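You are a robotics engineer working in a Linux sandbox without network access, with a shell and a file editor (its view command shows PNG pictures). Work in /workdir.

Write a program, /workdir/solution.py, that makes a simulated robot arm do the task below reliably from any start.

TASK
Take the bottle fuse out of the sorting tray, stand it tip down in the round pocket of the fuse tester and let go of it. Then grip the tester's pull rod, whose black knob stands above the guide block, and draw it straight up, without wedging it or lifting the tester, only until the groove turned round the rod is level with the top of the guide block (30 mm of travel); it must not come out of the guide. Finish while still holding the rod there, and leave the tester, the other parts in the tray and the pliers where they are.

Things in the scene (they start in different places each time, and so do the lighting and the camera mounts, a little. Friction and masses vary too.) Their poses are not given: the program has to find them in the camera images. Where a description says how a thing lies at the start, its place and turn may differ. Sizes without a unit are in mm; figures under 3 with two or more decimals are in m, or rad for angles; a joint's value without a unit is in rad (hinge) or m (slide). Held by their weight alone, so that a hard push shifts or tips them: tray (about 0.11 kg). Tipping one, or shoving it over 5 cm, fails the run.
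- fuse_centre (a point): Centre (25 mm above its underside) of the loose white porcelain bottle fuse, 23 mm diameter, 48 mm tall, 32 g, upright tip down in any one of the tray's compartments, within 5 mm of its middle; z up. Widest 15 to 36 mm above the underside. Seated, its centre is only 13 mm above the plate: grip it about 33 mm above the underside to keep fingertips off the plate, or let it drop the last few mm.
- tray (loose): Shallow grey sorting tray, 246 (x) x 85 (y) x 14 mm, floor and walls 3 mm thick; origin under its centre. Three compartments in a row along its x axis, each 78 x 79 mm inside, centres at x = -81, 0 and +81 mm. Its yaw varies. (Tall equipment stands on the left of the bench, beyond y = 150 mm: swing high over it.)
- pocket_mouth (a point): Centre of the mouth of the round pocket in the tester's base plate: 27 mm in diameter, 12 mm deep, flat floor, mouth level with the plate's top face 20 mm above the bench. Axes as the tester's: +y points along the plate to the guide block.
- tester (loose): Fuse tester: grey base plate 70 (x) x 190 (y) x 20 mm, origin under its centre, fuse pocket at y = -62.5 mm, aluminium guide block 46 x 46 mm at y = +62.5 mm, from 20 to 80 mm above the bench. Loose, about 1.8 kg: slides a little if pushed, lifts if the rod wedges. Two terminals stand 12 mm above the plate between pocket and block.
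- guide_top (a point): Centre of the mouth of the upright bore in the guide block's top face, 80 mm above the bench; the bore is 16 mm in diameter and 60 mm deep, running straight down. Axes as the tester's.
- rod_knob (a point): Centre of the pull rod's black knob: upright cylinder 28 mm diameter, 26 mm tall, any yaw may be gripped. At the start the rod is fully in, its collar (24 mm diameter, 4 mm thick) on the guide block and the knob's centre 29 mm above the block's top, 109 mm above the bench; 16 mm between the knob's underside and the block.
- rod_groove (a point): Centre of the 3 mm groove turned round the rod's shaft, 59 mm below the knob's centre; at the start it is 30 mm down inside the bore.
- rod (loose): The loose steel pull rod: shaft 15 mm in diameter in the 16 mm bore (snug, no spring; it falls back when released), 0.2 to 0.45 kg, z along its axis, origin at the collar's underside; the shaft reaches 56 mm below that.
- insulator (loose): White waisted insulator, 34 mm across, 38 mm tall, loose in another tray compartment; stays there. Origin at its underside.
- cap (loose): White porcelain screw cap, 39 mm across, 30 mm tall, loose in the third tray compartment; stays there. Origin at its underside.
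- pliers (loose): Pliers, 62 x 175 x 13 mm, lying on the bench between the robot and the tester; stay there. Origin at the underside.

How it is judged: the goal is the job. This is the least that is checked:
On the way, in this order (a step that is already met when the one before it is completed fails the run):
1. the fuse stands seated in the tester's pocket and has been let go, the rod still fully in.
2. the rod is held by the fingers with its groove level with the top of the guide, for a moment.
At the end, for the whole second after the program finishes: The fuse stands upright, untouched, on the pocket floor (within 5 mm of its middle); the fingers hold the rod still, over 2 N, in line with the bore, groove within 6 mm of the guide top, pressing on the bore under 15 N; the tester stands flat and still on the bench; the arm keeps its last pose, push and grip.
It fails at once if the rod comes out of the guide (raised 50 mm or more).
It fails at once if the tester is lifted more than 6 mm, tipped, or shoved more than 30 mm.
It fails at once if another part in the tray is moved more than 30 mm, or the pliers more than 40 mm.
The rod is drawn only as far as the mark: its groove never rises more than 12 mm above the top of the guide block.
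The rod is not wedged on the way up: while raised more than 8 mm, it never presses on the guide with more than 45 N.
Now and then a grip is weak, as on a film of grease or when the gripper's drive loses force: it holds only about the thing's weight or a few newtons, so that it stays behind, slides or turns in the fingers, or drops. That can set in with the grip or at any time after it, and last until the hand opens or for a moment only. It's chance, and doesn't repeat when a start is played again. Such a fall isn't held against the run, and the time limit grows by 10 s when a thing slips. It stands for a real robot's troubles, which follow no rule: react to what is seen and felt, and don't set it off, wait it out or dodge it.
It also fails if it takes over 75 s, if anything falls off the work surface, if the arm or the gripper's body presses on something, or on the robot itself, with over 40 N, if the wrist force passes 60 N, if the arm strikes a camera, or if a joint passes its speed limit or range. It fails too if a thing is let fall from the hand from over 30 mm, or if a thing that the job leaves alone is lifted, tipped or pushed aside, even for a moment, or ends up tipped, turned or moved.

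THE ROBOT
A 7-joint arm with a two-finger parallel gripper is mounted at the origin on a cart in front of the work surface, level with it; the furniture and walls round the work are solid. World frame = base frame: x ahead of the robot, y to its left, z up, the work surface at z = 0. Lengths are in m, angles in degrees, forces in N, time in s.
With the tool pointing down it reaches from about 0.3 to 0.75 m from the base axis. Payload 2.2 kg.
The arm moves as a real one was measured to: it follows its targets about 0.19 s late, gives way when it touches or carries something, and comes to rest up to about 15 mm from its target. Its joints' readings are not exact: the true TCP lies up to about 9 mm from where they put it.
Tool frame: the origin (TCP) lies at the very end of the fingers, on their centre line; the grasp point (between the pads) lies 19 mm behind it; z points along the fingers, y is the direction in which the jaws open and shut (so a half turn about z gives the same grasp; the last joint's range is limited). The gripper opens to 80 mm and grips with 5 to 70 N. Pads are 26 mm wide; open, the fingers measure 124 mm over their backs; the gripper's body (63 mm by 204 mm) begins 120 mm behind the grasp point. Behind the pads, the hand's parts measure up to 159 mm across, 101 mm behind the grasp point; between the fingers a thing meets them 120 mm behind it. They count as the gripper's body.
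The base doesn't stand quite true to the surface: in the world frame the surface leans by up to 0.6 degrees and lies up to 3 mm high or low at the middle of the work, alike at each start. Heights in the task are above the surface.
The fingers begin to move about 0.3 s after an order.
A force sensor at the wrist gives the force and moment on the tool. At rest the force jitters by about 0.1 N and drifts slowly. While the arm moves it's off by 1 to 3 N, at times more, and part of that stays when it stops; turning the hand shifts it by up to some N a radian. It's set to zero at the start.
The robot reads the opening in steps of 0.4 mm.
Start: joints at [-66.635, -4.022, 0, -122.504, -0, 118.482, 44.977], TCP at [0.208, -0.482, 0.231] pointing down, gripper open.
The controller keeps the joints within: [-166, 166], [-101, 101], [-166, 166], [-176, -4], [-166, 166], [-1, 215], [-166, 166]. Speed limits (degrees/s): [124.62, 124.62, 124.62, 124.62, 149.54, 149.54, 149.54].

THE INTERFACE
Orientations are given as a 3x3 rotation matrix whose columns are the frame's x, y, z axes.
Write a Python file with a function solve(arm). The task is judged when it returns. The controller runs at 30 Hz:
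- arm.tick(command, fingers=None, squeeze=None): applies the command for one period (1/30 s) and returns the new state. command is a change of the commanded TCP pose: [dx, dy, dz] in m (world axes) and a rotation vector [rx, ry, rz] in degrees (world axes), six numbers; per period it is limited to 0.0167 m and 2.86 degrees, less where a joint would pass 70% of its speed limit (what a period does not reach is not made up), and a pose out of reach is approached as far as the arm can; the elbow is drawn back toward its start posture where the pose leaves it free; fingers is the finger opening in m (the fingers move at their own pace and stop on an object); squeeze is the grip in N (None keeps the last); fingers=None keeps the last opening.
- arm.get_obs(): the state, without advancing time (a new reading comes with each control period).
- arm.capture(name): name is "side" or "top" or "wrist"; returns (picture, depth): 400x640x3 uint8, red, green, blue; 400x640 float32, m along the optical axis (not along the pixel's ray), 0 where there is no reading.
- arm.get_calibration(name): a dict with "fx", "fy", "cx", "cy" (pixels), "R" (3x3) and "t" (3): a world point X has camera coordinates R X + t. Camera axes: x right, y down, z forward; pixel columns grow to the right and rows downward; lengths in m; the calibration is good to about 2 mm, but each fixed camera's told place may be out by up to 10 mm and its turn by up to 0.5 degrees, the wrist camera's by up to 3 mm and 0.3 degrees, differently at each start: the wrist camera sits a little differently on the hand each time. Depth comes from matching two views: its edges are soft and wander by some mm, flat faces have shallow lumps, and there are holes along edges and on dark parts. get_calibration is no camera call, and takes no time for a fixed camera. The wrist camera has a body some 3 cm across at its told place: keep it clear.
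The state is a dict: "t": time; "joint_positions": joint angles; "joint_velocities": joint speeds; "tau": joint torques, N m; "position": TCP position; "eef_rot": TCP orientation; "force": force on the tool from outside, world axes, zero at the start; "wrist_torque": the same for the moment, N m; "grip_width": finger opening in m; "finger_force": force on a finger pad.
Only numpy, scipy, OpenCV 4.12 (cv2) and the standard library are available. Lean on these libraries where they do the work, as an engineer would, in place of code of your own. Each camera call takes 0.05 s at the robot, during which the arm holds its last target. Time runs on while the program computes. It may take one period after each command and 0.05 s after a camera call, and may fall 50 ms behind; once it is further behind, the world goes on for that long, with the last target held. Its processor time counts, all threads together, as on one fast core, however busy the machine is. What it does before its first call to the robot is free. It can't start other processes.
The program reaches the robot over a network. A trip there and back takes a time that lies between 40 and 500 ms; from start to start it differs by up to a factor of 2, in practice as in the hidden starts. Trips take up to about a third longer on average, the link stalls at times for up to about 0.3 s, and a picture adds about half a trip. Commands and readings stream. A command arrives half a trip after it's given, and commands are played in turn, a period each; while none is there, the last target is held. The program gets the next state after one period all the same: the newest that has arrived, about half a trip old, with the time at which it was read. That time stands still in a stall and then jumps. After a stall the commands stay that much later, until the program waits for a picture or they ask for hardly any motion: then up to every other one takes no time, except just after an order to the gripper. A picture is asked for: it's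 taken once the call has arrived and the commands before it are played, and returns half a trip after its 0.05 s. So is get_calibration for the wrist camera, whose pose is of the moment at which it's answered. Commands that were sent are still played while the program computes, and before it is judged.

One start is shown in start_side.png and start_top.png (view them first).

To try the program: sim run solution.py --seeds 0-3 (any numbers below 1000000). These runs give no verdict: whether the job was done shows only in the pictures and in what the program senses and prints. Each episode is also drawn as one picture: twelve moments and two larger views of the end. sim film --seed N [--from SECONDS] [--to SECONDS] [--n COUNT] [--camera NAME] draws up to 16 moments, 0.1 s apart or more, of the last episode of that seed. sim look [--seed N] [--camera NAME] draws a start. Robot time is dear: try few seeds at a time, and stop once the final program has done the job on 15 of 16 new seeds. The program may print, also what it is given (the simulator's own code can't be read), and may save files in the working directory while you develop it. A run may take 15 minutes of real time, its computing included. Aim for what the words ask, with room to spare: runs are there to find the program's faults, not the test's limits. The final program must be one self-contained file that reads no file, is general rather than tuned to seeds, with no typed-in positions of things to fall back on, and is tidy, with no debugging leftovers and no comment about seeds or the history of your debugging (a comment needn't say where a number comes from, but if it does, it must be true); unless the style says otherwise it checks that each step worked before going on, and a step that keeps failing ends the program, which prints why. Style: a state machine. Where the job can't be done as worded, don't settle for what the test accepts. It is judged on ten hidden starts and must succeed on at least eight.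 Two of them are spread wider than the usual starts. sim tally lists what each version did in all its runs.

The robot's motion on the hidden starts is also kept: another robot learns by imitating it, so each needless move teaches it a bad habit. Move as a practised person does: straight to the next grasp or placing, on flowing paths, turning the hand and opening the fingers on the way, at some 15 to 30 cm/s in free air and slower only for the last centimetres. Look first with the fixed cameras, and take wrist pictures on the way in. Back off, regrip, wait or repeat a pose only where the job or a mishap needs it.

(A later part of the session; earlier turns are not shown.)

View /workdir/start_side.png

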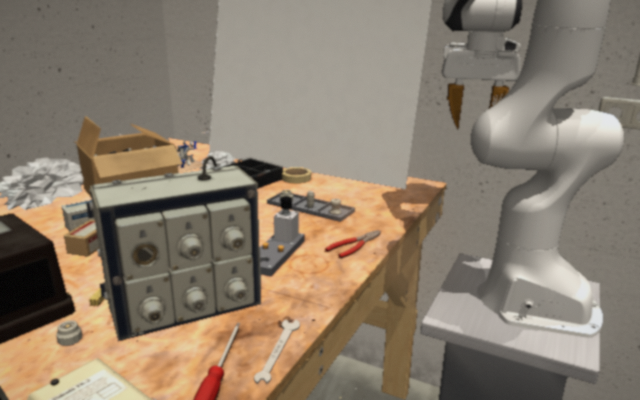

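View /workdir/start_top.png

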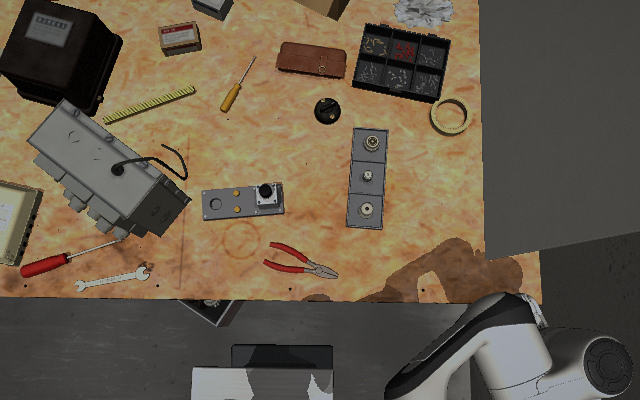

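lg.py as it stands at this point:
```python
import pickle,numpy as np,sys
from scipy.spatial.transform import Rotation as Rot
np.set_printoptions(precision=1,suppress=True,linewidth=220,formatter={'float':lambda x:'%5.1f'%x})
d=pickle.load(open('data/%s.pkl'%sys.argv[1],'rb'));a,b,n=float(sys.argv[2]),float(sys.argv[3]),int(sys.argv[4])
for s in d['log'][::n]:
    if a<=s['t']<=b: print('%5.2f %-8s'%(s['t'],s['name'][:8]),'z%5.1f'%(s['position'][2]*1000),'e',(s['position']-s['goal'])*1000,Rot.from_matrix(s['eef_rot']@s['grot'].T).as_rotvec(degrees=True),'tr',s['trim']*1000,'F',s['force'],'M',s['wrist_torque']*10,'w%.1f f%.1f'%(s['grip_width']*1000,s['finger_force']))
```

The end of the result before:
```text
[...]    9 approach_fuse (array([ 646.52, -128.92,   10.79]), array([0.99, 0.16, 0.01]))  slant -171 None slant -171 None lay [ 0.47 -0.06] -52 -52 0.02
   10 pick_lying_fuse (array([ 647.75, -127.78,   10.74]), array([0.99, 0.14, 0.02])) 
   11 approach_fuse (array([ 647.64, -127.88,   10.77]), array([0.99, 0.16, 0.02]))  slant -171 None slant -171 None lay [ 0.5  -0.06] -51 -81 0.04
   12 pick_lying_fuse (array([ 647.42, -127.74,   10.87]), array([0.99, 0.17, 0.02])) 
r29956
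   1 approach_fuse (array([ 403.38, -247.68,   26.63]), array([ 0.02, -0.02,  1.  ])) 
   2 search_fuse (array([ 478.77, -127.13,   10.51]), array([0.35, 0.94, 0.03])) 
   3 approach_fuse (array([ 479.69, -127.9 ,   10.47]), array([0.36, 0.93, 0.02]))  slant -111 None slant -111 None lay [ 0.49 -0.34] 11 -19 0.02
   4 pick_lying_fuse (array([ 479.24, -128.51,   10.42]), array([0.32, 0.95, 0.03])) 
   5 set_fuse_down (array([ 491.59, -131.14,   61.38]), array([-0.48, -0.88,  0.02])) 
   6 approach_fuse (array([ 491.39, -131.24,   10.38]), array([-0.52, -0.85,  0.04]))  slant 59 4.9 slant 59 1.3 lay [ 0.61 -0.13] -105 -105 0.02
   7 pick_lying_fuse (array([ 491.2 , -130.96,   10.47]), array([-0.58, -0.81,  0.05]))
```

```bash
cd /workdir; (cat solution.py tail.py; echo "INJ=[('carry_fuse',24,7,.03),('draw_rod',18,5,.031)]"; cat inj.py) > dev.py; sim run dev.py --seeds 10-12
```

```text
seed 10: ran (68.5 s, 1.09 s of it while the program computed)
  peaks (forces smoothed over 0.04 s; joint_speed as a share of its limit): {'wrist_N': 7.93, 'joint_speed': 0.42}
  printed:
       find_top [ 539.29 -322.67] -> [ 540.23 -328.84   50.45] hand [ 539.9  -323.82   80.99]
    INJECT carry_fuse
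       find_held_fuse  -> None hand [ 451.   -146.07   82.71]
    9.0 s: the fuse slipped out of the fingers
       find_stray_fuse  -> None hand [ 452.01 -144.7    82.02]
       find_stray_fuse  -> (array([ 400.15, -115.66,   11.31]), array([-0.24, -0.97, -0.02])) hand [ 400.58 -149.24  189.35]
       find_top [ 400.15 -115.66] -> None hand [ 400.51 -115.15   87.06]
       find_stray_fuse  -> (array([ 402.37, -115.24,   11.45]), array([-0.26, -0.97, -0.  ])) hand [ 400.51 -115.15   87.06]
    15.6 s: the fingers got no hold of the lying fuse
       find_top [ 402.37 -115.24] -> None hand [ 403.05 -115.91   91.17]
       find_stray_fuse  -> (array([ 426.99, -120.03,   11.  ]), array([-0.37, -0.93,  0.02])) hand [ 403.05 -115.91   91.17]
    26.7 s: the fuse was set down to be gripped anew
       find_top [492.44 -64.67] -> None hand [493.96 -65.25  91.68]
       find_stray_fuse  -> (array([492.13, -66.8 ,  10.93]), array([-0.35, -0.94,  0.01])) hand [493.96 -65.25  91.68]
    45.0 s: the fuse was set down to be gripped anew
       find_top [522.44  -4.67] -> [522.52  -7.51  47.38] hand [518.38  -4.68  94.14]
       find_held_fuse  -> (array([-2.22, -0.33, -4.39]), array([ 0.01,  0.  , -1.  ])) hand [ 483.71 -147.53   75.52]
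       find_pocket [ 467.72 -143.41] -> [ 466.54 -142.93] hand [ 483.71 -147.53   75.52]
       find_top [ 466.54 -142.93] -> [ 464.74 -141.79   55.49] hand [ 464.3  -141.29   27.87]
       find_top [ 578.88 -197.73] -> [ 577.46 -197.18  121.93] hand [ 579.55 -197.73  146.36]
    INJECT draw_rod
    59.6 s: the rod binds or the grip on it gave way
       find_top [ 577.46 -197.18] -> None hand [ 579.04 -196.82  125.03]
       find_top [ 577.46 -197.18] -> [ 577.87 -197.29  121.83] hand [ 576.58 -196.69  148.25]
       find_top [ 577.87 -197.29] -> [ 578.69 -197.48  152.58] hand [ 577.46 -197.06  122.36]
    Done: the fuse is seated and the rod is held 30.6 mm up.
    survey@0.0 approach_fuse@0.0 grasp_fuse@3.5 carry_fuse@5.5 aim_fuse@7.0 search_fuse@9.0 approach_fuse@11.0 pick_lying_fuse@12.5 approach_fuse@15.6 pick_lying_fuse@16.7 set_fuse_down@21.7 approach_fuse@26.7 pick_lying_fuse@27.9 set_fuse_down@34.2 approach_fuse@45.0 grasp_fuse@47.2 carry_fuse@50.1 aim_fuse@51.1 insert_fuse@52.2 release_fuse@53.6 approach_knob@54.6 grasp_knob@56.6 draw_rod@58.5 let_rod_down@59.6 approach_knob@61.9 grasp_knob@63.1 draw_rod@65.0 check_rod@66.3 end@66.5
    r83576
seed 11: ran (62.98 s, 0.83 s of it while the program computed)
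  peaks (forces smoothed over 0.04 s; joint_speed as a share of its limit): {'wrist_N': 5.23, 'joint_speed': 0.71}
  printed:
       find_top [ 555.6  -294.18] -> [ 566.45 -297.03   50.12] hand [ 554.96 -295.14   81.87]
    INJECT carry_fuse
       find_held_fuse  -> None hand [ 648.17 -176.12   79.68]
    8.4 s: the fuse slipped out of the fingers
       find_stray_fuse  -> None hand [ 647.57 -178.21   79.62]
       find_stray_fuse  -> (array([ 642.37, -116.67,   10.82]), array([0.94, 0.35, 0.03])) hand [ 602.66 -161.25  189.06]
       find_top [ 642.37 -116.67] -> None hand [ 642.5  -116.59   86.74]
       find_stray_fuse  -> (array([ 644.39, -115.66,   10.75]), array([0.94, 0.33, 0.02])) hand [ 642.5  -116.59   86.74]
    24.2 s: the fuse was set down to be gripped anew
       find_top [ 442.35 -361.35] -> None hand [ 443.79 -362.22   92.45]
       find_stray_fuse  -> (array([ 444.65, -360.72,   10.66]), array([0.94, 0.34, 0.01])) hand [ 443.79 -362.22   92.45]
    40.2 s: the fuse was set down to be gripped anew
       find_top [ 442.35 -361.35] -> [ 445.59 -367.4    47.21] hand [ 441.66 -362.75   88.86]
       find_held_fuse  -> (array([ 0.37, -0.12, -5.73]), array([ 0.03, -0.01, -1.  ])) hand [ 647.72 -188.51   77.87]
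       find_pocket [ 661.51 -181.21] -> [ 665.95 -181.32] hand [ 647.72 -188.51   77.87]
       find_top [ 665.95 -181.32] -> [ 666.64 -182.45   55.31] hand [ 665.41 -181.36   27.56]
       find_top [ 542.17 -163.92] -> [ 541.39 -162.26  121.51] hand [ 545.24 -163.38  151.54]
    INJECT draw_rod
    54.8 s: the rod binds or the grip on it gave way
       find_top [ 541.39 -162.26] -> None hand [ 542.12 -162.43  123.16]
       find_top [ 541.39 -162.26] -> [ 540.76 -162.23  121.5 ] hand [ 541.16 -162.64  150.35]
       find_top [ 540.76 -162.23] -> [ 542.16 -161.5   151.7 ] hand [ 540.69 -162.15  122.83]
    Done: the fuse is seated and the rod is held 29.7 mm up.
    survey@0.0 approach_fuse@0.0 grasp_fuse@3.3 carry_fuse@5.6 aim_fuse@6.7 search_fuse@8.4 approach_fuse@10.5 pick_lying_fuse@12.0 set_fuse_down@17.4 approach_fuse@24.2 pick_lying_fuse@25.4 set_fuse_down@32.3 approach_fuse@40.2 grasp_fuse@42.3 carry_fuse@44.2 aim_fuse@46.2 insert_fuse@47.1 release_fuse@48.8 approach_knob@49.7 grasp_knob@51.6 draw_rod@53.5 let_rod_down@54.8 approach_knob@56.7 grasp_knob@57.7 draw_rod@59.6 check_rod@60.9 end@61.1
    r98092
seed 12: ran (61.88 s, 0.62 s of it while the program computed)
  peaks (forces smoothed over 0.04 s; joint_speed as a share of its limit): {'wrist_N': 3.22, 'joint_speed': 0.61}
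  printed:
       find_top [ 403.98 -235.66] -> [ 404.37 -248.05   50.37] hand [ 403.26 -234.89   81.56]
    INJECT carry_fuse
    7.2 s: the fuse slipped out of the fingers
       find_stray_fuse  -> (array([ 484.83, -123.54,   10.53]), array([0.53, 0.85, 0.04])) hand [544.28 -17.43 142.64]
       find_top [ 484.83 -123.54] -> None hand [ 486.34 -125.68   89.16]
       find_stray_fuse  -> (array([ 485.76, -123.91,   10.5 ]), array([0.55, 0.84, 0.02])) hand [ 486.34 -125.68   89.16]
    19.6 s: the fuse was set down to be gripped anew
       find_top [ 581.89 -100.89] -> None hand [584.13 -99.9   92.02]
       find_stray_fuse  -> (array([ 580.6 , -100.59,   10.56]), array([0.54, 0.84, 0.05])) hand [584.13 -99.9   92.02]
    33.4 s: the fuse was set down to be gripped anew
       find_top [ 581.89 -100.89] -> [597.07 -96.11  47.31] hand [ 582.78 -102.05   88.69]
    39.6 s: the grip on the fuse gave way
       find_top [597.07 -96.11] -> [594.3  -97.28  47.27] hand [595.41 -96.3   94.85]
       find_held_fuse  -> (array([-0.14, -0.27, -3.16]), array([ 0.01, -0.02, -1.  ])) hand [630.37  76.61  79.2 ]
       find_pocket [627.5   91.47] -> [629.23  95.63] hand [630.37  76.61  79.2 ]
       find_top [629.23  95.63] -> [631.02  95.11  55.41] hand [630.11  95.57  28.85]
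       find_top [507.95  65.38] -> [508.01  63.8  121.71] hand [508.68  66.53 151.22]
    INJECT draw_rod
    53.3 s: the rod binds or the grip on it gave way
       find_top [508.01  63.8 ] -> None hand [510.3   64.06 125.1 ]
       find_top [508.01  63.8 ] -> [507.05  63.83 121.73] hand [508.65  63.03 149.84]
       find_top [507.05  63.83] -> [507.14  63.64 151.02] hand [507.09  63.82 122.22]
    Done: the fuse is seated and the rod is held 29.0 mm up.
    survey@0.0 approach_fuse@0.0 grasp_fuse@2.7 carry_fuse@4.7 search_fuse@7.2 approach_fuse@7.5 pick_lying_fuse@9.0 set_fuse_down@14.6 approach_fuse@19.6 pick_lying_fuse@20.6 set_fuse_down@26.0 approach_fuse@33.4 grasp_fuse@35.9 carry_fuse@38.2 approach_fuse@39.6 grasp_fuse@41.6 carry_fuse@43.7 aim_fuse@44.9 insert_fuse@45.6 release_fuse@47.0 approach_knob@48.3 grasp_knob@50.3 draw_rod@52.3 let_rod_down@53.3 approach_knob@55.5 grasp_knob@56.5 draw_rod@58.4 check_rod@59.7 end@60.0
    r29956
seed 10 drawn, picture: /workdir/pics/film_29_10.png
seed 11 drawn, picture: /workdir/pics/film_29_11.png
seed 12 drawn, picture: /workdir/pics/film_29_12.png
3 run
```

```bash
cd /workdir; python3 lg.py r83576 12.5 16 5 | cut -c1-150; echo; python3 lg.py r83576 34 45 10 | cut -c1-150; echo; python3 lg.py r29956 24 34 8| cut -c1-150;  sim film --seed 12 --from 24 --to 34 --n 16 --camera wrist; sim tally
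```

View /workdir/pics/film_29_10.png

```text
12.87 pick_lyi z 93.0 e [  0.4   0.2   7.4] [  0.2   0.0   4.8] tr [  1.4  -2.5  -1.2] F [  0.8  -1.9  -0.1] M [  0.2   0.8   0.5] w60.0 f0.0
12.96 pick_lyi z 93.0 e [ -0.9  -0.1  25.7] [  0.1   0.4  15.5] tr [  2.0  -1.7  -2.4] F [  0.8  -1.7   0.1] M [  0.3   0.7   0.7] w60.0 f0.0
13.21 pick_lyi z 88.0 e [ -0.9  -0.3  25.3] [ -0.0   0.3  13.1] tr [  2.3  -0.7  -2.4] F [ -0.0  -1.5   0.2] M [  0.1   0.8   0.4] w60.0 f0.0
13.37 pick_lyi z 79.6 e [ -0.4   0.0  16.9] [  0.0   0.1   8.4] tr [  2.1  -2.4  -2.2] F [ -0.2  -1.4   1.2] M [  0.2   0.5   0.7] w60.0 f0.0
13.54 pick_lyi z 66.3 e [ -0.5   1.2   3.6] [  0.2  -0.1   2.1] tr [  2.1  -2.5   1.8] F [  0.5  -1.9   0.0] M [  0.5   0.8   0.3] w60.0 f0.0
13.69 pick_lyi z 60.7 e [ -1.0   1.6  -2.0] [  0.4   0.1   0.6] tr [ -1.7  -1.9   6.3] F [  0.2  -1.2  -0.2] M [  0.3   0.5   0.5] w60.0 f0.0
14.23 pick_lyi z 61.4 e [ -0.2   0.9   3.3] [  0.2  -0.1   0.1] tr [  3.6  -3.1   0.1] F [  0.5  -1.5  -0.2] M [  0.3   0.4   0.5] w60.0 f0.0
14.38 pick_lyi z 61.6 e [ -0.2   0.5  18.0] [  0.0  -0.1   0.1] tr [  2.6  -3.0  -1.6] F [  0.1  -1.3   0.1] M [  0.4   0.3   0.4] w60.0 f0.0
14.57 pick_lyi z 59.0 e [  0.4   0.1  32.4] [ -0.1  -0.2  -0.0] tr [  1.8  -3.0  -1.8] F [  0.2  -1.2   0.6] M [  0.4   0.6   0.4] w61.7 f0.0
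14.72 pick_lyi z 48.7 e [  1.4  -0.0  34.1] [ -0.2  -0.3  -0.0] tr [  1.9  -3.0  -1.7] F [  0.2  -1.4   0.1] M [  0.4   0.5   0.5] w63.9 f0.0
14.90 pick_lyi z 29.4 e [ -0.2  -0.2  16.6] [ -0.2  -0.2  -0.0] tr [  6.2  -2.8  -0.9] F [  0.8  -0.7  -1.0] M [  0.4   0.6   0.5] w63.9 f0.0
15.06 pick_lyi z 16.1 e [ -1.7  -0.2   3.2] [ -0.0   0.0  -0.1] tr [  4.4  -0.3   2.3] F [  0.4  -1.3   1.4] M [  0.9   0.3   0.3] w63.9 f0.8
15.22 pick_lyi z 15.3 e [  2.0  -0.5  -4.2] [ -0.1  -0.2  -0.1] tr [ -2.8   1.9   5.9] F [ -0.8  -1.0   3.9] M [  2.1   2.6   0.8] w63.9 f1.7
15.38 pick_lyi z 15.7 e [  2.8  -0.5 -26.0] [ -0.1  -0.3  -0.1] tr [ -3.9   3.1   6.3] F [ -0.3  -1.6   2.0] M [  0.5   1.9   0.7] w63.9 f1.1
15.57 pick_lyi z 19.4 e [  0.6  -0.5 -42.4] [ -0.1   0.2  -0.1] tr [ -4.0   3.5   6.3] F [  0.8  -1.5  -1.0] M [  0.6   0.4   0.6] w63.9 f0.0
15.72 approach z 34.5 e [ -2.0  -0.6 -34.7] [ -0.1   0.6  -0.2] tr [ -3.0   3.6   6.3] F [ -0.7  -1.6   0.1] M [  0.4   0.4   0.5] w63.9 f0.0
15.90 approach z 56.7 e [ -1.8  -0.9 -30.5] [ -0.3   0.3  -0.2] tr [  0.5   2.9   7.0] F [  0.2  -1.6   0.2] M [  0.4   0.2   0.5] w63.9 f0.0

34.07 pick_lyi z 12.8 e [  2.8  -0.7 -36.0] [ -0.1  -0.4  -0.1] tr [ -6.7  -1.1   6.9] F [  0.9   1.2   0.8] M [-14.0   4.9  -0.4] w19.0 f20.0
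34.41 set_fuse z 30.7 e [  3.0  -1.9 -40.1] [  0.1   0.2   0.2] tr [ -7.1  -1.2   6.9] F [  0.4   1.7   0.7] M [-14.8   4.9  -0.4] w19.0 f20.0
34.73 set_fuse z 66.3 e [  4.4  -3.4  -7.0] [  1.1   1.3  -2.0] tr [ -6.8  -2.5   3.1] F [  1.2   1.3   0.8] M [-14.0   4.9  -0.6] w19.0 f20.0
35.06 set_fuse z 73.9 e [  0.5  -2.0   0.6] [  3.4   4.3  -6.0] tr [ -6.8  -2.9   1.5] F [  0.7   1.3   0.5] M [-14.1   4.7  -0.5] w19.0 f20.0
35.42 set_fuse z 71.8 e [ -1.8  -2.3  -1.4] [  5.1   6.2  -9.6] tr [ -2.2  -4.5   2.6] F [  0.3   1.3   0.1] M [-13.9   4.6  -0.3] w19.0 f20.0
35.74 set_fuse z 72.0 e [ -2.0  -4.2  -1.0] [  6.6   7.6 -13.5] tr [ -1.0  -4.7   3.4] F [ -0.0   1.1   0.4] M [-13.4   4.2  -0.4] w19.0 f20.0
36.08 set_fuse z 72.2 e [ -2.1  -4.3  -0.6] [  7.2   8.4 -17.2] tr [ -0.7  -4.5   4.1] F [  0.7   0.9   0.3] M [-12.4   3.5  -0.4] w19.0 f20.0
36.40 set_fuse z 72.2 e [ -3.2  -4.3  -0.4] [  7.4   8.6 -21.0] tr [  2.4  -4.7  -0.8] F [  0.7   0.8  -1.0] M [-11.3   2.8  -0.2] w19.0 f20.0
36.74 set_fuse z 70.4 e [ -4.6  -4.3  -2.0] [  6.7   7.8 -23.8] tr [  0.5  -1.5   2.4] F [ -0.2  -0.8   0.0] M [-10.1   1.9  -0.1] w19.0 f20.0
37.08 set_fuse z 71.4 e [ -4.8  -3.2  -0.7] [  6.2   6.6 -26.4] tr [  1.3  -2.0   3.2] F [  0.7  -2.0  -0.7] M [ -8.9   0.9   0.2] w19.0 f20.0
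37.41 set_fuse z 73.4 e [ -4.2  -4.1   1.5] [  4.6   4.3 -28.5] tr [  2.0  -2.8   3.3] F [  0.6  -0.9   0.6] M [ -7.5   0.0   0.4] w19.0 f20.0
37.73 set_fuse z 75.3 e [ -3.7  -4.9   3.7] [  2.7   1.3 -30.6] tr [  2.5  -3.5   2.7] F [  1.7  -1.4  -0.9] M [ -5.9  -0.9   0.4] w19.0 f20.0
38.02 set_fuse z 75.0 e [ -4.4  -5.4   3.7] [  0.9  -1.1 -34.1] tr [  3.0  -4.2   1.9] F [  1.7  -1.3  -1.7] M [ -4.7  -2.0   0.5] w19.0 f20.0
38.38 set_fuse z 73.8 e [ -4.7  -5.1   2.7] [ -1.1  -3.8 -31.9] tr [  3.7  -5.0   1.3] F [  2.1  -2.4   0.2] M [ -3.3  -3.5   0.4] w19.0 f20.0
38.74 set_fuse z 72.5 e [ -4.6  -4.8   1.7] [ -2.7  -5.9 -28.8] tr [  4.6  -5.6   1.0] F [  1.9  -1.2  -1.5] M [ -1.6  -5.2   0.2] w19.0 f20.0
39.06 set_fuse z 71.5 e [ -4.5  -5.1   1.0] [ -4.2  -7.9 -27.9] tr [  5.6  -6.0   0.9] F [  2.4  -1.4  -1.0] M [ -0.3  -6.8  -0.1] w19.0 f20.0
39.42 set_fuse z 70.7 e [ -3.9  -4.4   0.4] [ -4.9  -8.8 -23.6] tr [  6.6  -6.1   1.1] F [  3.3  -0.7  -1.2] M [  1.4  -8.4  -0.2] w19.0 f20.0
39.74 set_fuse z 70.2 e [ -3.5  -2.9   0.0] [ -5.3  -9.6 -20.9] tr [  7.4  -6.3   1.4] F [  3.1  -0.6  -2.3] M [  2.8  -9.6  -0.4] w19.0 f20.0
40.06 set_fuse z 69.6 e [ -3.0  -2.7  -0.4] [ -5.5  -9.8 -18.2] tr [  8.3  -6.5   1.7] F [  1.7  -0.2  -1.0] M [  4.1 -10.6  -0.4] w19.0 f20.0
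40.40 set_fuse z 69.1 e [ -2.0  -2.6  -0.8] [ -5.0  -8.7 -14.2] tr [  8.8  -6.5   2.1] F [  1.2  -0.2  -0.7] M [  5.5 -11.5  -0.3] w19.0 f20.0
40.75 set_fuse z 68.6 e [ -0.8  -2.3  -1.1] [ -3.8  -6.7  -9.8] tr [  8.9  -6.4   2.7] F [  1.0   0.5  -0.1] M [  6.6 -12.2  -0.3] w19.0 f20.0
41.08 set_fuse z 68.3 e [  0.4  -1.7  -1.4] [ -2.5  -4.4  -6.1] tr [  8.8  -6.1   3.3] F [  0.4   0.3  -0.6] M [  7.4 -12.5  -0.2] w19.0 f20.0
41.75 set_fuse z 68.3 e [  2.2  -0.1   0.3] [  0.3   0.1  -0.5] tr [  5.9  -6.1   3.8] F [  0.5   0.3  -0.6] M [  8.1 -12.7   0.0] w19.0 f20.0
42.09 set_fuse z 65.9 e [  4.0  -1.2  27.8] [  1.4   1.2  -0.4] tr [  6.6  -6.1  -0.5] F [  1.0   0.8   0.7] M [  7.7 -12.3   0.3] w19.0 f20.0
42.42 set_fuse z 41.6 e [  2.0  -0.5   8.9] [ -0.1   0.0   0.0] tr [  2.7   0.2  -0.8] F [  0.2   1.4  -0.2] M [  9.1 -12.5  -0.3] w19.0 f20.0
42.73 set_fuse z 30.6 e [  1.3  -3.0  -0.5] [ -0.5   0.2   0.1] tr [ -0.1   2.9   2.5] F [  0.6   0.2  -0.6] M [  8.7 -12.4   0.1] w19.0 f20.0
43.08 set_fuse z 30.7 e [  1.7  -1.5   4.8] [ -0.3  -0.1  -0.3] tr [  2.6  -0.1   0.7] F [  0.3   0.5  -0.5] M [  8.7 -12.2  -0.0] w19.0 f20.0
43.42 set_fuse z 28.7 e [  2.6  -1.4   8.2] [ -0.6  -0.4  -0.1] tr [  2.5   1.7  -1.9] F [  0.5   0.4  -0.4] M [  8.8 -12.1  -0.1] w19.0 f20.0
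43.76 set_fuse z 24.4 e [  0.4  -1.1   0.1] [ -0.1  -0.2  -0.3] tr [  2.6  -0.5   2.6] F [  0.7   0.4   0.0] M [  8.4 -11.4  -0.6] w19.0 f20.0
44.08 set_fuse z 24.6 e [  1.8  -3.7   0.4] [ -0.3  -0.3  -0.1] tr [ -2.3   5.1   4.0] F [  0.4   0.2  -1.1] M [  8.6 -12.1   0.2] w19.0 f20.0
44.42 set_fuse z 24.3 e [  0.3  -1.1   0.1] [  0.1  -0.1  -0.2] tr [  1.3   0.6   3.7] F [  0.4   0.1  -0.2] M [  8.2 -11.7  -0.2] w43.1 f0.0
44.73 set_fuse z 25.9 e [  1.7  -3.5 -37.9] [ -0.5  -0.2  -0.1] tr [ -6.9   5.7   7.0] F [  0.7   0.1  -0.2] M [  8.2 -11.9   0.1] w49.2 f0.0

24.11 pick_lyi z 29.6 e [  1.3  -3.6   3.6] [ -0.5  -0.2  -0.0] tr [  1.5   2.9  -1.0] F [  1.1  -0.7   0.2] M [ 11.5  -6.8  -0.8] w39.1 f0.0
24.38 pick_lyi z 28.5 e [  0.5  -0.6   7.2] [ -0.2  -0.2  -0.2] tr [  6.3  -0.5  -1.4] F [  1.4  -0.9   0.8] M [ 11.5  -6.7  -0.9] w39.1 f0.0
24.64 pick_lyi z 23.7 e [  1.1  -0.8   6.5] [ -0.1  -0.3  -0.1] tr [  5.6   1.4  -1.5] F [  1.9  -0.7   1.3] M [ 11.7  -7.0  -0.9] w39.1 f0.0
24.91 pick_lyi z 19.1 e [ -1.1   0.3  -2.7] [ -0.3  -0.1  -0.0] tr [  0.4   2.5   5.7] F [  1.9  -0.2   0.1] M [ 11.7  -6.9  -0.8] w39.1 f0.0
25.18 pick_lyi z 20.7 e [  1.4  -0.4  -1.0] [  0.0  -0.3  -0.1] tr [ -2.1  -0.9   7.6] F [  1.8   0.1  -0.2] M [ 11.6  -7.1  -0.6] w38.8 f0.0
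25.43 pick_lyi z 23.5 e [  2.9  -2.5   1.8] [ -0.3  -0.3   0.2] tr [ -4.3   4.5   2.5] F [  1.6  -0.8   0.1] M [ 12.2  -7.5  -0.4] w17.2 f20.2
25.71 pick_lyi z 23.1 e [  2.6  -1.3 -11.5] [ -0.2  -0.3   0.1] tr [ -6.0   2.4   6.9] F [  1.9  -0.6   2.4] M [  7.8  -5.6   0.1] w16.9 f20.0
25.98 pick_lyi z 28.0 e [  1.8  -1.4 -41.3] [ -0.3  -0.0   0.1] tr [ -4.9  -0.8   9.1] F [  1.0  -0.9  -1.2] M [ 13.0  -7.6  -0.8] w16.9 f20.0
26.25 set_fuse z 63.7 e [  3.7  -1.1  -8.3] [ -2.1   1.0   0.1] tr [ -3.5   5.2   1.3] F [  1.3   0.3   2.0] M [ 11.2  -7.0  -0.4] w16.5 f20.2
26.51 set_fuse z 74.2 e [  4.1   2.7   1.5] [ -7.1   4.3  -0.3] tr [ -3.6   5.1   0.4] F [  1.8  -0.2   0.2] M [ 12.0  -6.9  -0.9] w16.2 f20.0
26.77 set_fuse z 66.8 e [  7.5   0.4  -7.1] [-11.9   7.5  -0.4] tr [ -4.4   4.5   1.3] F [  2.7   0.1  -0.3] M [ 10.8  -6.4  -0.6] w16.2 f20.0
27.04 set_fuse z 67.5 e [ 10.7  -5.4  -8.0] [-14.3   9.8  -0.7] tr [ -5.0   5.3   3.2] F [  3.5  -1.2   1.3] M [  7.3  -4.3  -0.6] w16.2 f20.0
27.31 set_fuse z 70.5 e [  9.3  -5.4  -6.6] [-14.6  10.9  -0.7] tr [ -5.4   6.2   5.6] F [  2.4  -1.0   0.5] M [  2.9  -1.6  -0.6] w16.2 f20.0
27.58 set_fuse z 74.0 e [  4.3  -1.0  -4.6] [-12.8  10.4  -0.3] tr [ -5.8   5.8   8.1] F [  0.6  -0.6  -0.6] M [ -2.0   2.0  -0.5] w16.2 f20.0
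27.85 set_fuse z 78.6 e [ -1.7   1.7  -1.2] [-10.2   8.7   0.2] tr [ -6.0   3.8   9.5] F [  1.2  -0.2  -0.4] M [ -6.4   5.0  -0.4] w16.2 f20.0
28.11 set_fuse z 80.8 e [ -4.4  -3.3   0.1] [ -8.3   5.5  -0.2] tr [  0.1   3.7   6.1] F [  1.7  -0.6  -0.6] M [ -9.5   7.7  -0.2] w16.2 f20.0
28.38 set_fuse z 83.1 e [ -9.0  -0.6   2.2] [ -3.7   2.7   0.2] tr [  2.9   3.6   6.1] F [  2.0  -1.1   0.5] M [-10.8   9.0   0.2] w16.2 f20.0
28.64 set_fuse z 81.7 e [ -7.8   0.5   0.8] [ -0.9   0.7   0.3] tr [  4.3   2.6   5.4] F [  1.7  -0.2  -0.7] M [-12.1   9.4   0.0] w16.2 f20.0
29.08 set_fuse z 83.1 e [ -4.0   3.7   5.1] [ -0.8  -0.1   0.4] tr [  4.6   2.1   5.5] F [  1.9  -0.1  -0.1] M [-11.8   9.2   0.0] w16.2 f20.0
29.42 set_fuse z 82.9 e [ -4.0   2.7  29.1] [ -1.7  -1.4   0.4] tr [  4.7   1.4   5.0] F [  1.8  -0.2  -0.1] M [-11.9   9.2  -0.1] w16.2 f20.0
29.68 set_fuse z 80.9 e [ -3.9   2.6  45.7] [ -1.6  -1.2   0.4] tr [  7.0  -1.8   2.4] F [  1.7  -0.4  -0.2] M [-11.5   8.9  -0.1] w16.2 f20.0
29.95 set_fuse z 61.3 e [ -5.7   3.2  26.2] [ -0.6  -0.1   0.3] tr [  7.3  -2.0   1.9] F [  2.3  -1.2   0.0] M [-11.6   8.9   0.2] w16.2 f20.0
30.22 set_fuse z 37.4 e [ -5.4   2.6   2.3] [ -0.5   0.3   0.3] tr [  6.3   0.9   4.0] F [  1.7  -0.1  -0.8] M [-12.6   9.4   0.1] w16.2 f20.0
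30.48 set_fuse z 35.5 e [ -2.5   2.1   0.4] [ -0.4   0.1   0.3] tr [  6.0  -0.3   3.4] F [  1.5  -0.1  -0.1] M [-12.1   8.7  -0.1] w16.2 f20.0
30.74 set_fuse z 36.8 e [ -1.4   1.4   3.1] [ -0.2  -0.1   0.1] tr [  5.0  -2.5   0.9] F [  1.6  -0.1  -0.3] M [-12.2   8.9  -0.1] w16.2 f20.0
31.02 set_fuse z 36.4 e [ -0.7   0.6   6.9] [ -0.0  -0.1  -0.1] tr [  7.2  -5.0  -1.3] F [  1.8  -0.1  -0.4] M [-12.2   8.9  -0.1] w16.2 f20.0
31.28 set_fuse z 35.3 e [ -0.2   0.7  10.4] [  0.1  -0.1  -0.1] tr [  9.6  -4.5  -0.7] F [  2.0   0.1   0.1] M [-12.2   8.9  -0.0] w16.2 f20.0
31.54 set_fuse z 30.9 e [  0.4   0.1   9.3] [  0.0  -0.0  -0.3] tr [  9.7  -4.6  -1.1] F [  1.6  -0.3  -0.1] M [-12.2   9.0  -0.0] w16.2 f20.0
31.81 set_fuse z 25.4 e [  0.8   0.0   4.3] [ -0.0  -0.0  -0.3] tr [  4.7  -3.4  -1.4] F [  1.7  -0.9   1.9] M [ -8.2   6.7   0.2] w16.2 f20.0
32.08 set_fuse z 25.3 e [  1.3   0.0   0.0] [  0.1  -0.2  -0.3] tr [ -2.7  -1.8   2.5] F [  1.4  -0.3   2.6] M [ -7.5   7.4   1.1] w16.2 f20.0
32.35 set_fuse z 25.2 e [  1.4  -0.1   0.0] [  0.2  -0.3  -0.2] tr [ -3.3  -1.8   2.5] F [  1.4  -0.3   2.4] M [ -7.4   6.9   0.7] w16.2 f20.0
32.58 set_fuse z 25.3 e [  1.0  -0.2   0.0] [ -0.0  -0.2   0.1] tr [ -1.5  -1.3   2.8] F [  2.1   0.0   1.3] M [ -9.6   7.0  -0.2] w20.5 f1.9
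32.89 set_fuse z 24.8 e [ -0.1  -0.4  -2.9] [ -0.2  -0.0   0.3] tr [ -0.3   0.1   5.5] F [  2.0  -0.4   0.2] M [-11.7   8.5   0.0] w45.2 f0.0
33.15 set_fuse z 25.7 e [  0.4   0.0 -39.2] [  0.0  -0.1   0.2] tr [ -7.2   0.2   4.7] F [  2.0  -0.3   0.1] M [-11.6   8.6   0.1] w46.3 f0.0
33.42 approach z 27.8 e [  1.4  -0.1 -57.5] [  0.3  -0.3   0.0] tr [ -7.2   0.3   4.6] F [  1.2  -0.2  -0.3] M [-12.2   9.0  -0.2] w46.3 f0.0
33.68 approach z 56.3 e [  6.4  -0.8 -31.1] [  6.6  -4.4   0.3] tr [ -6.0  -3.3   1.7] F [  2.1   1.2   0.3] M [-11.9   8.6  -0.1] w46.3 f0.0
33.96 approach z 87.8 e [  9.7  -2.2  -3.5] [ 18.0 -12.5   0.3] tr [ -6.7  -3.3   1.6] F [  2.0  -0.3   0.4] M [-11.2   7.9  -0.3] w46.3 f0.0
picture: /workdir/pics/part_4_12.png
version 1, grab.py: 6 runs, on seeds 0-5; peak wrist force 0 N, highest fall 0 mm, largest shift of a thing to be left alone 0 mm
version 2, exp1.py: 2 runs, on seeds 2-3; peak wrist force 1 N, highest fall 0 mm, largest shift of a thing to be left alone 0 mm
version 3, dev.py: 2 runs, on seeds 0-1; peak wrist force 3 N, highest fall 0 mm, largest shift of a thing to be left alone 0 mm
version 4, dev.py: 2 runs, on seeds 0-1; peak wrist force 4 N, highest fall 0 mm, largest shift of a thing to be left alone 0 mm
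version 5, dev.py: 4 runs, on seeds 2-5; peak wrist force 2 N, highest fall 52 mm, largest shift of a thing to be left alone 0 mm
version 6, dev.py: 4 runs, on seeds 6-9; peak wrist force 4 N, highest fall 0 mm, largest shift of a thing to be left alone 0 mm
version 7, dev.py: 3 runs, on seeds 10-12; peak wrist force 8 N, highest fall 99 mm, largest shift of a thing to be left alone 3 mm
version 8, dev.py: 3 runs, on seeds 10-12; peak wrist force 10 N, highest fall 82 mm, largest shift of a thing to be left alone 15 mm
version 9, dev.py: 3 runs, on seeds 10-12; peak wrist force 8 N, highest fall 106 mm, largest shift of a thing to be left alone 8 mm
The program as it stands hasn't run.
```

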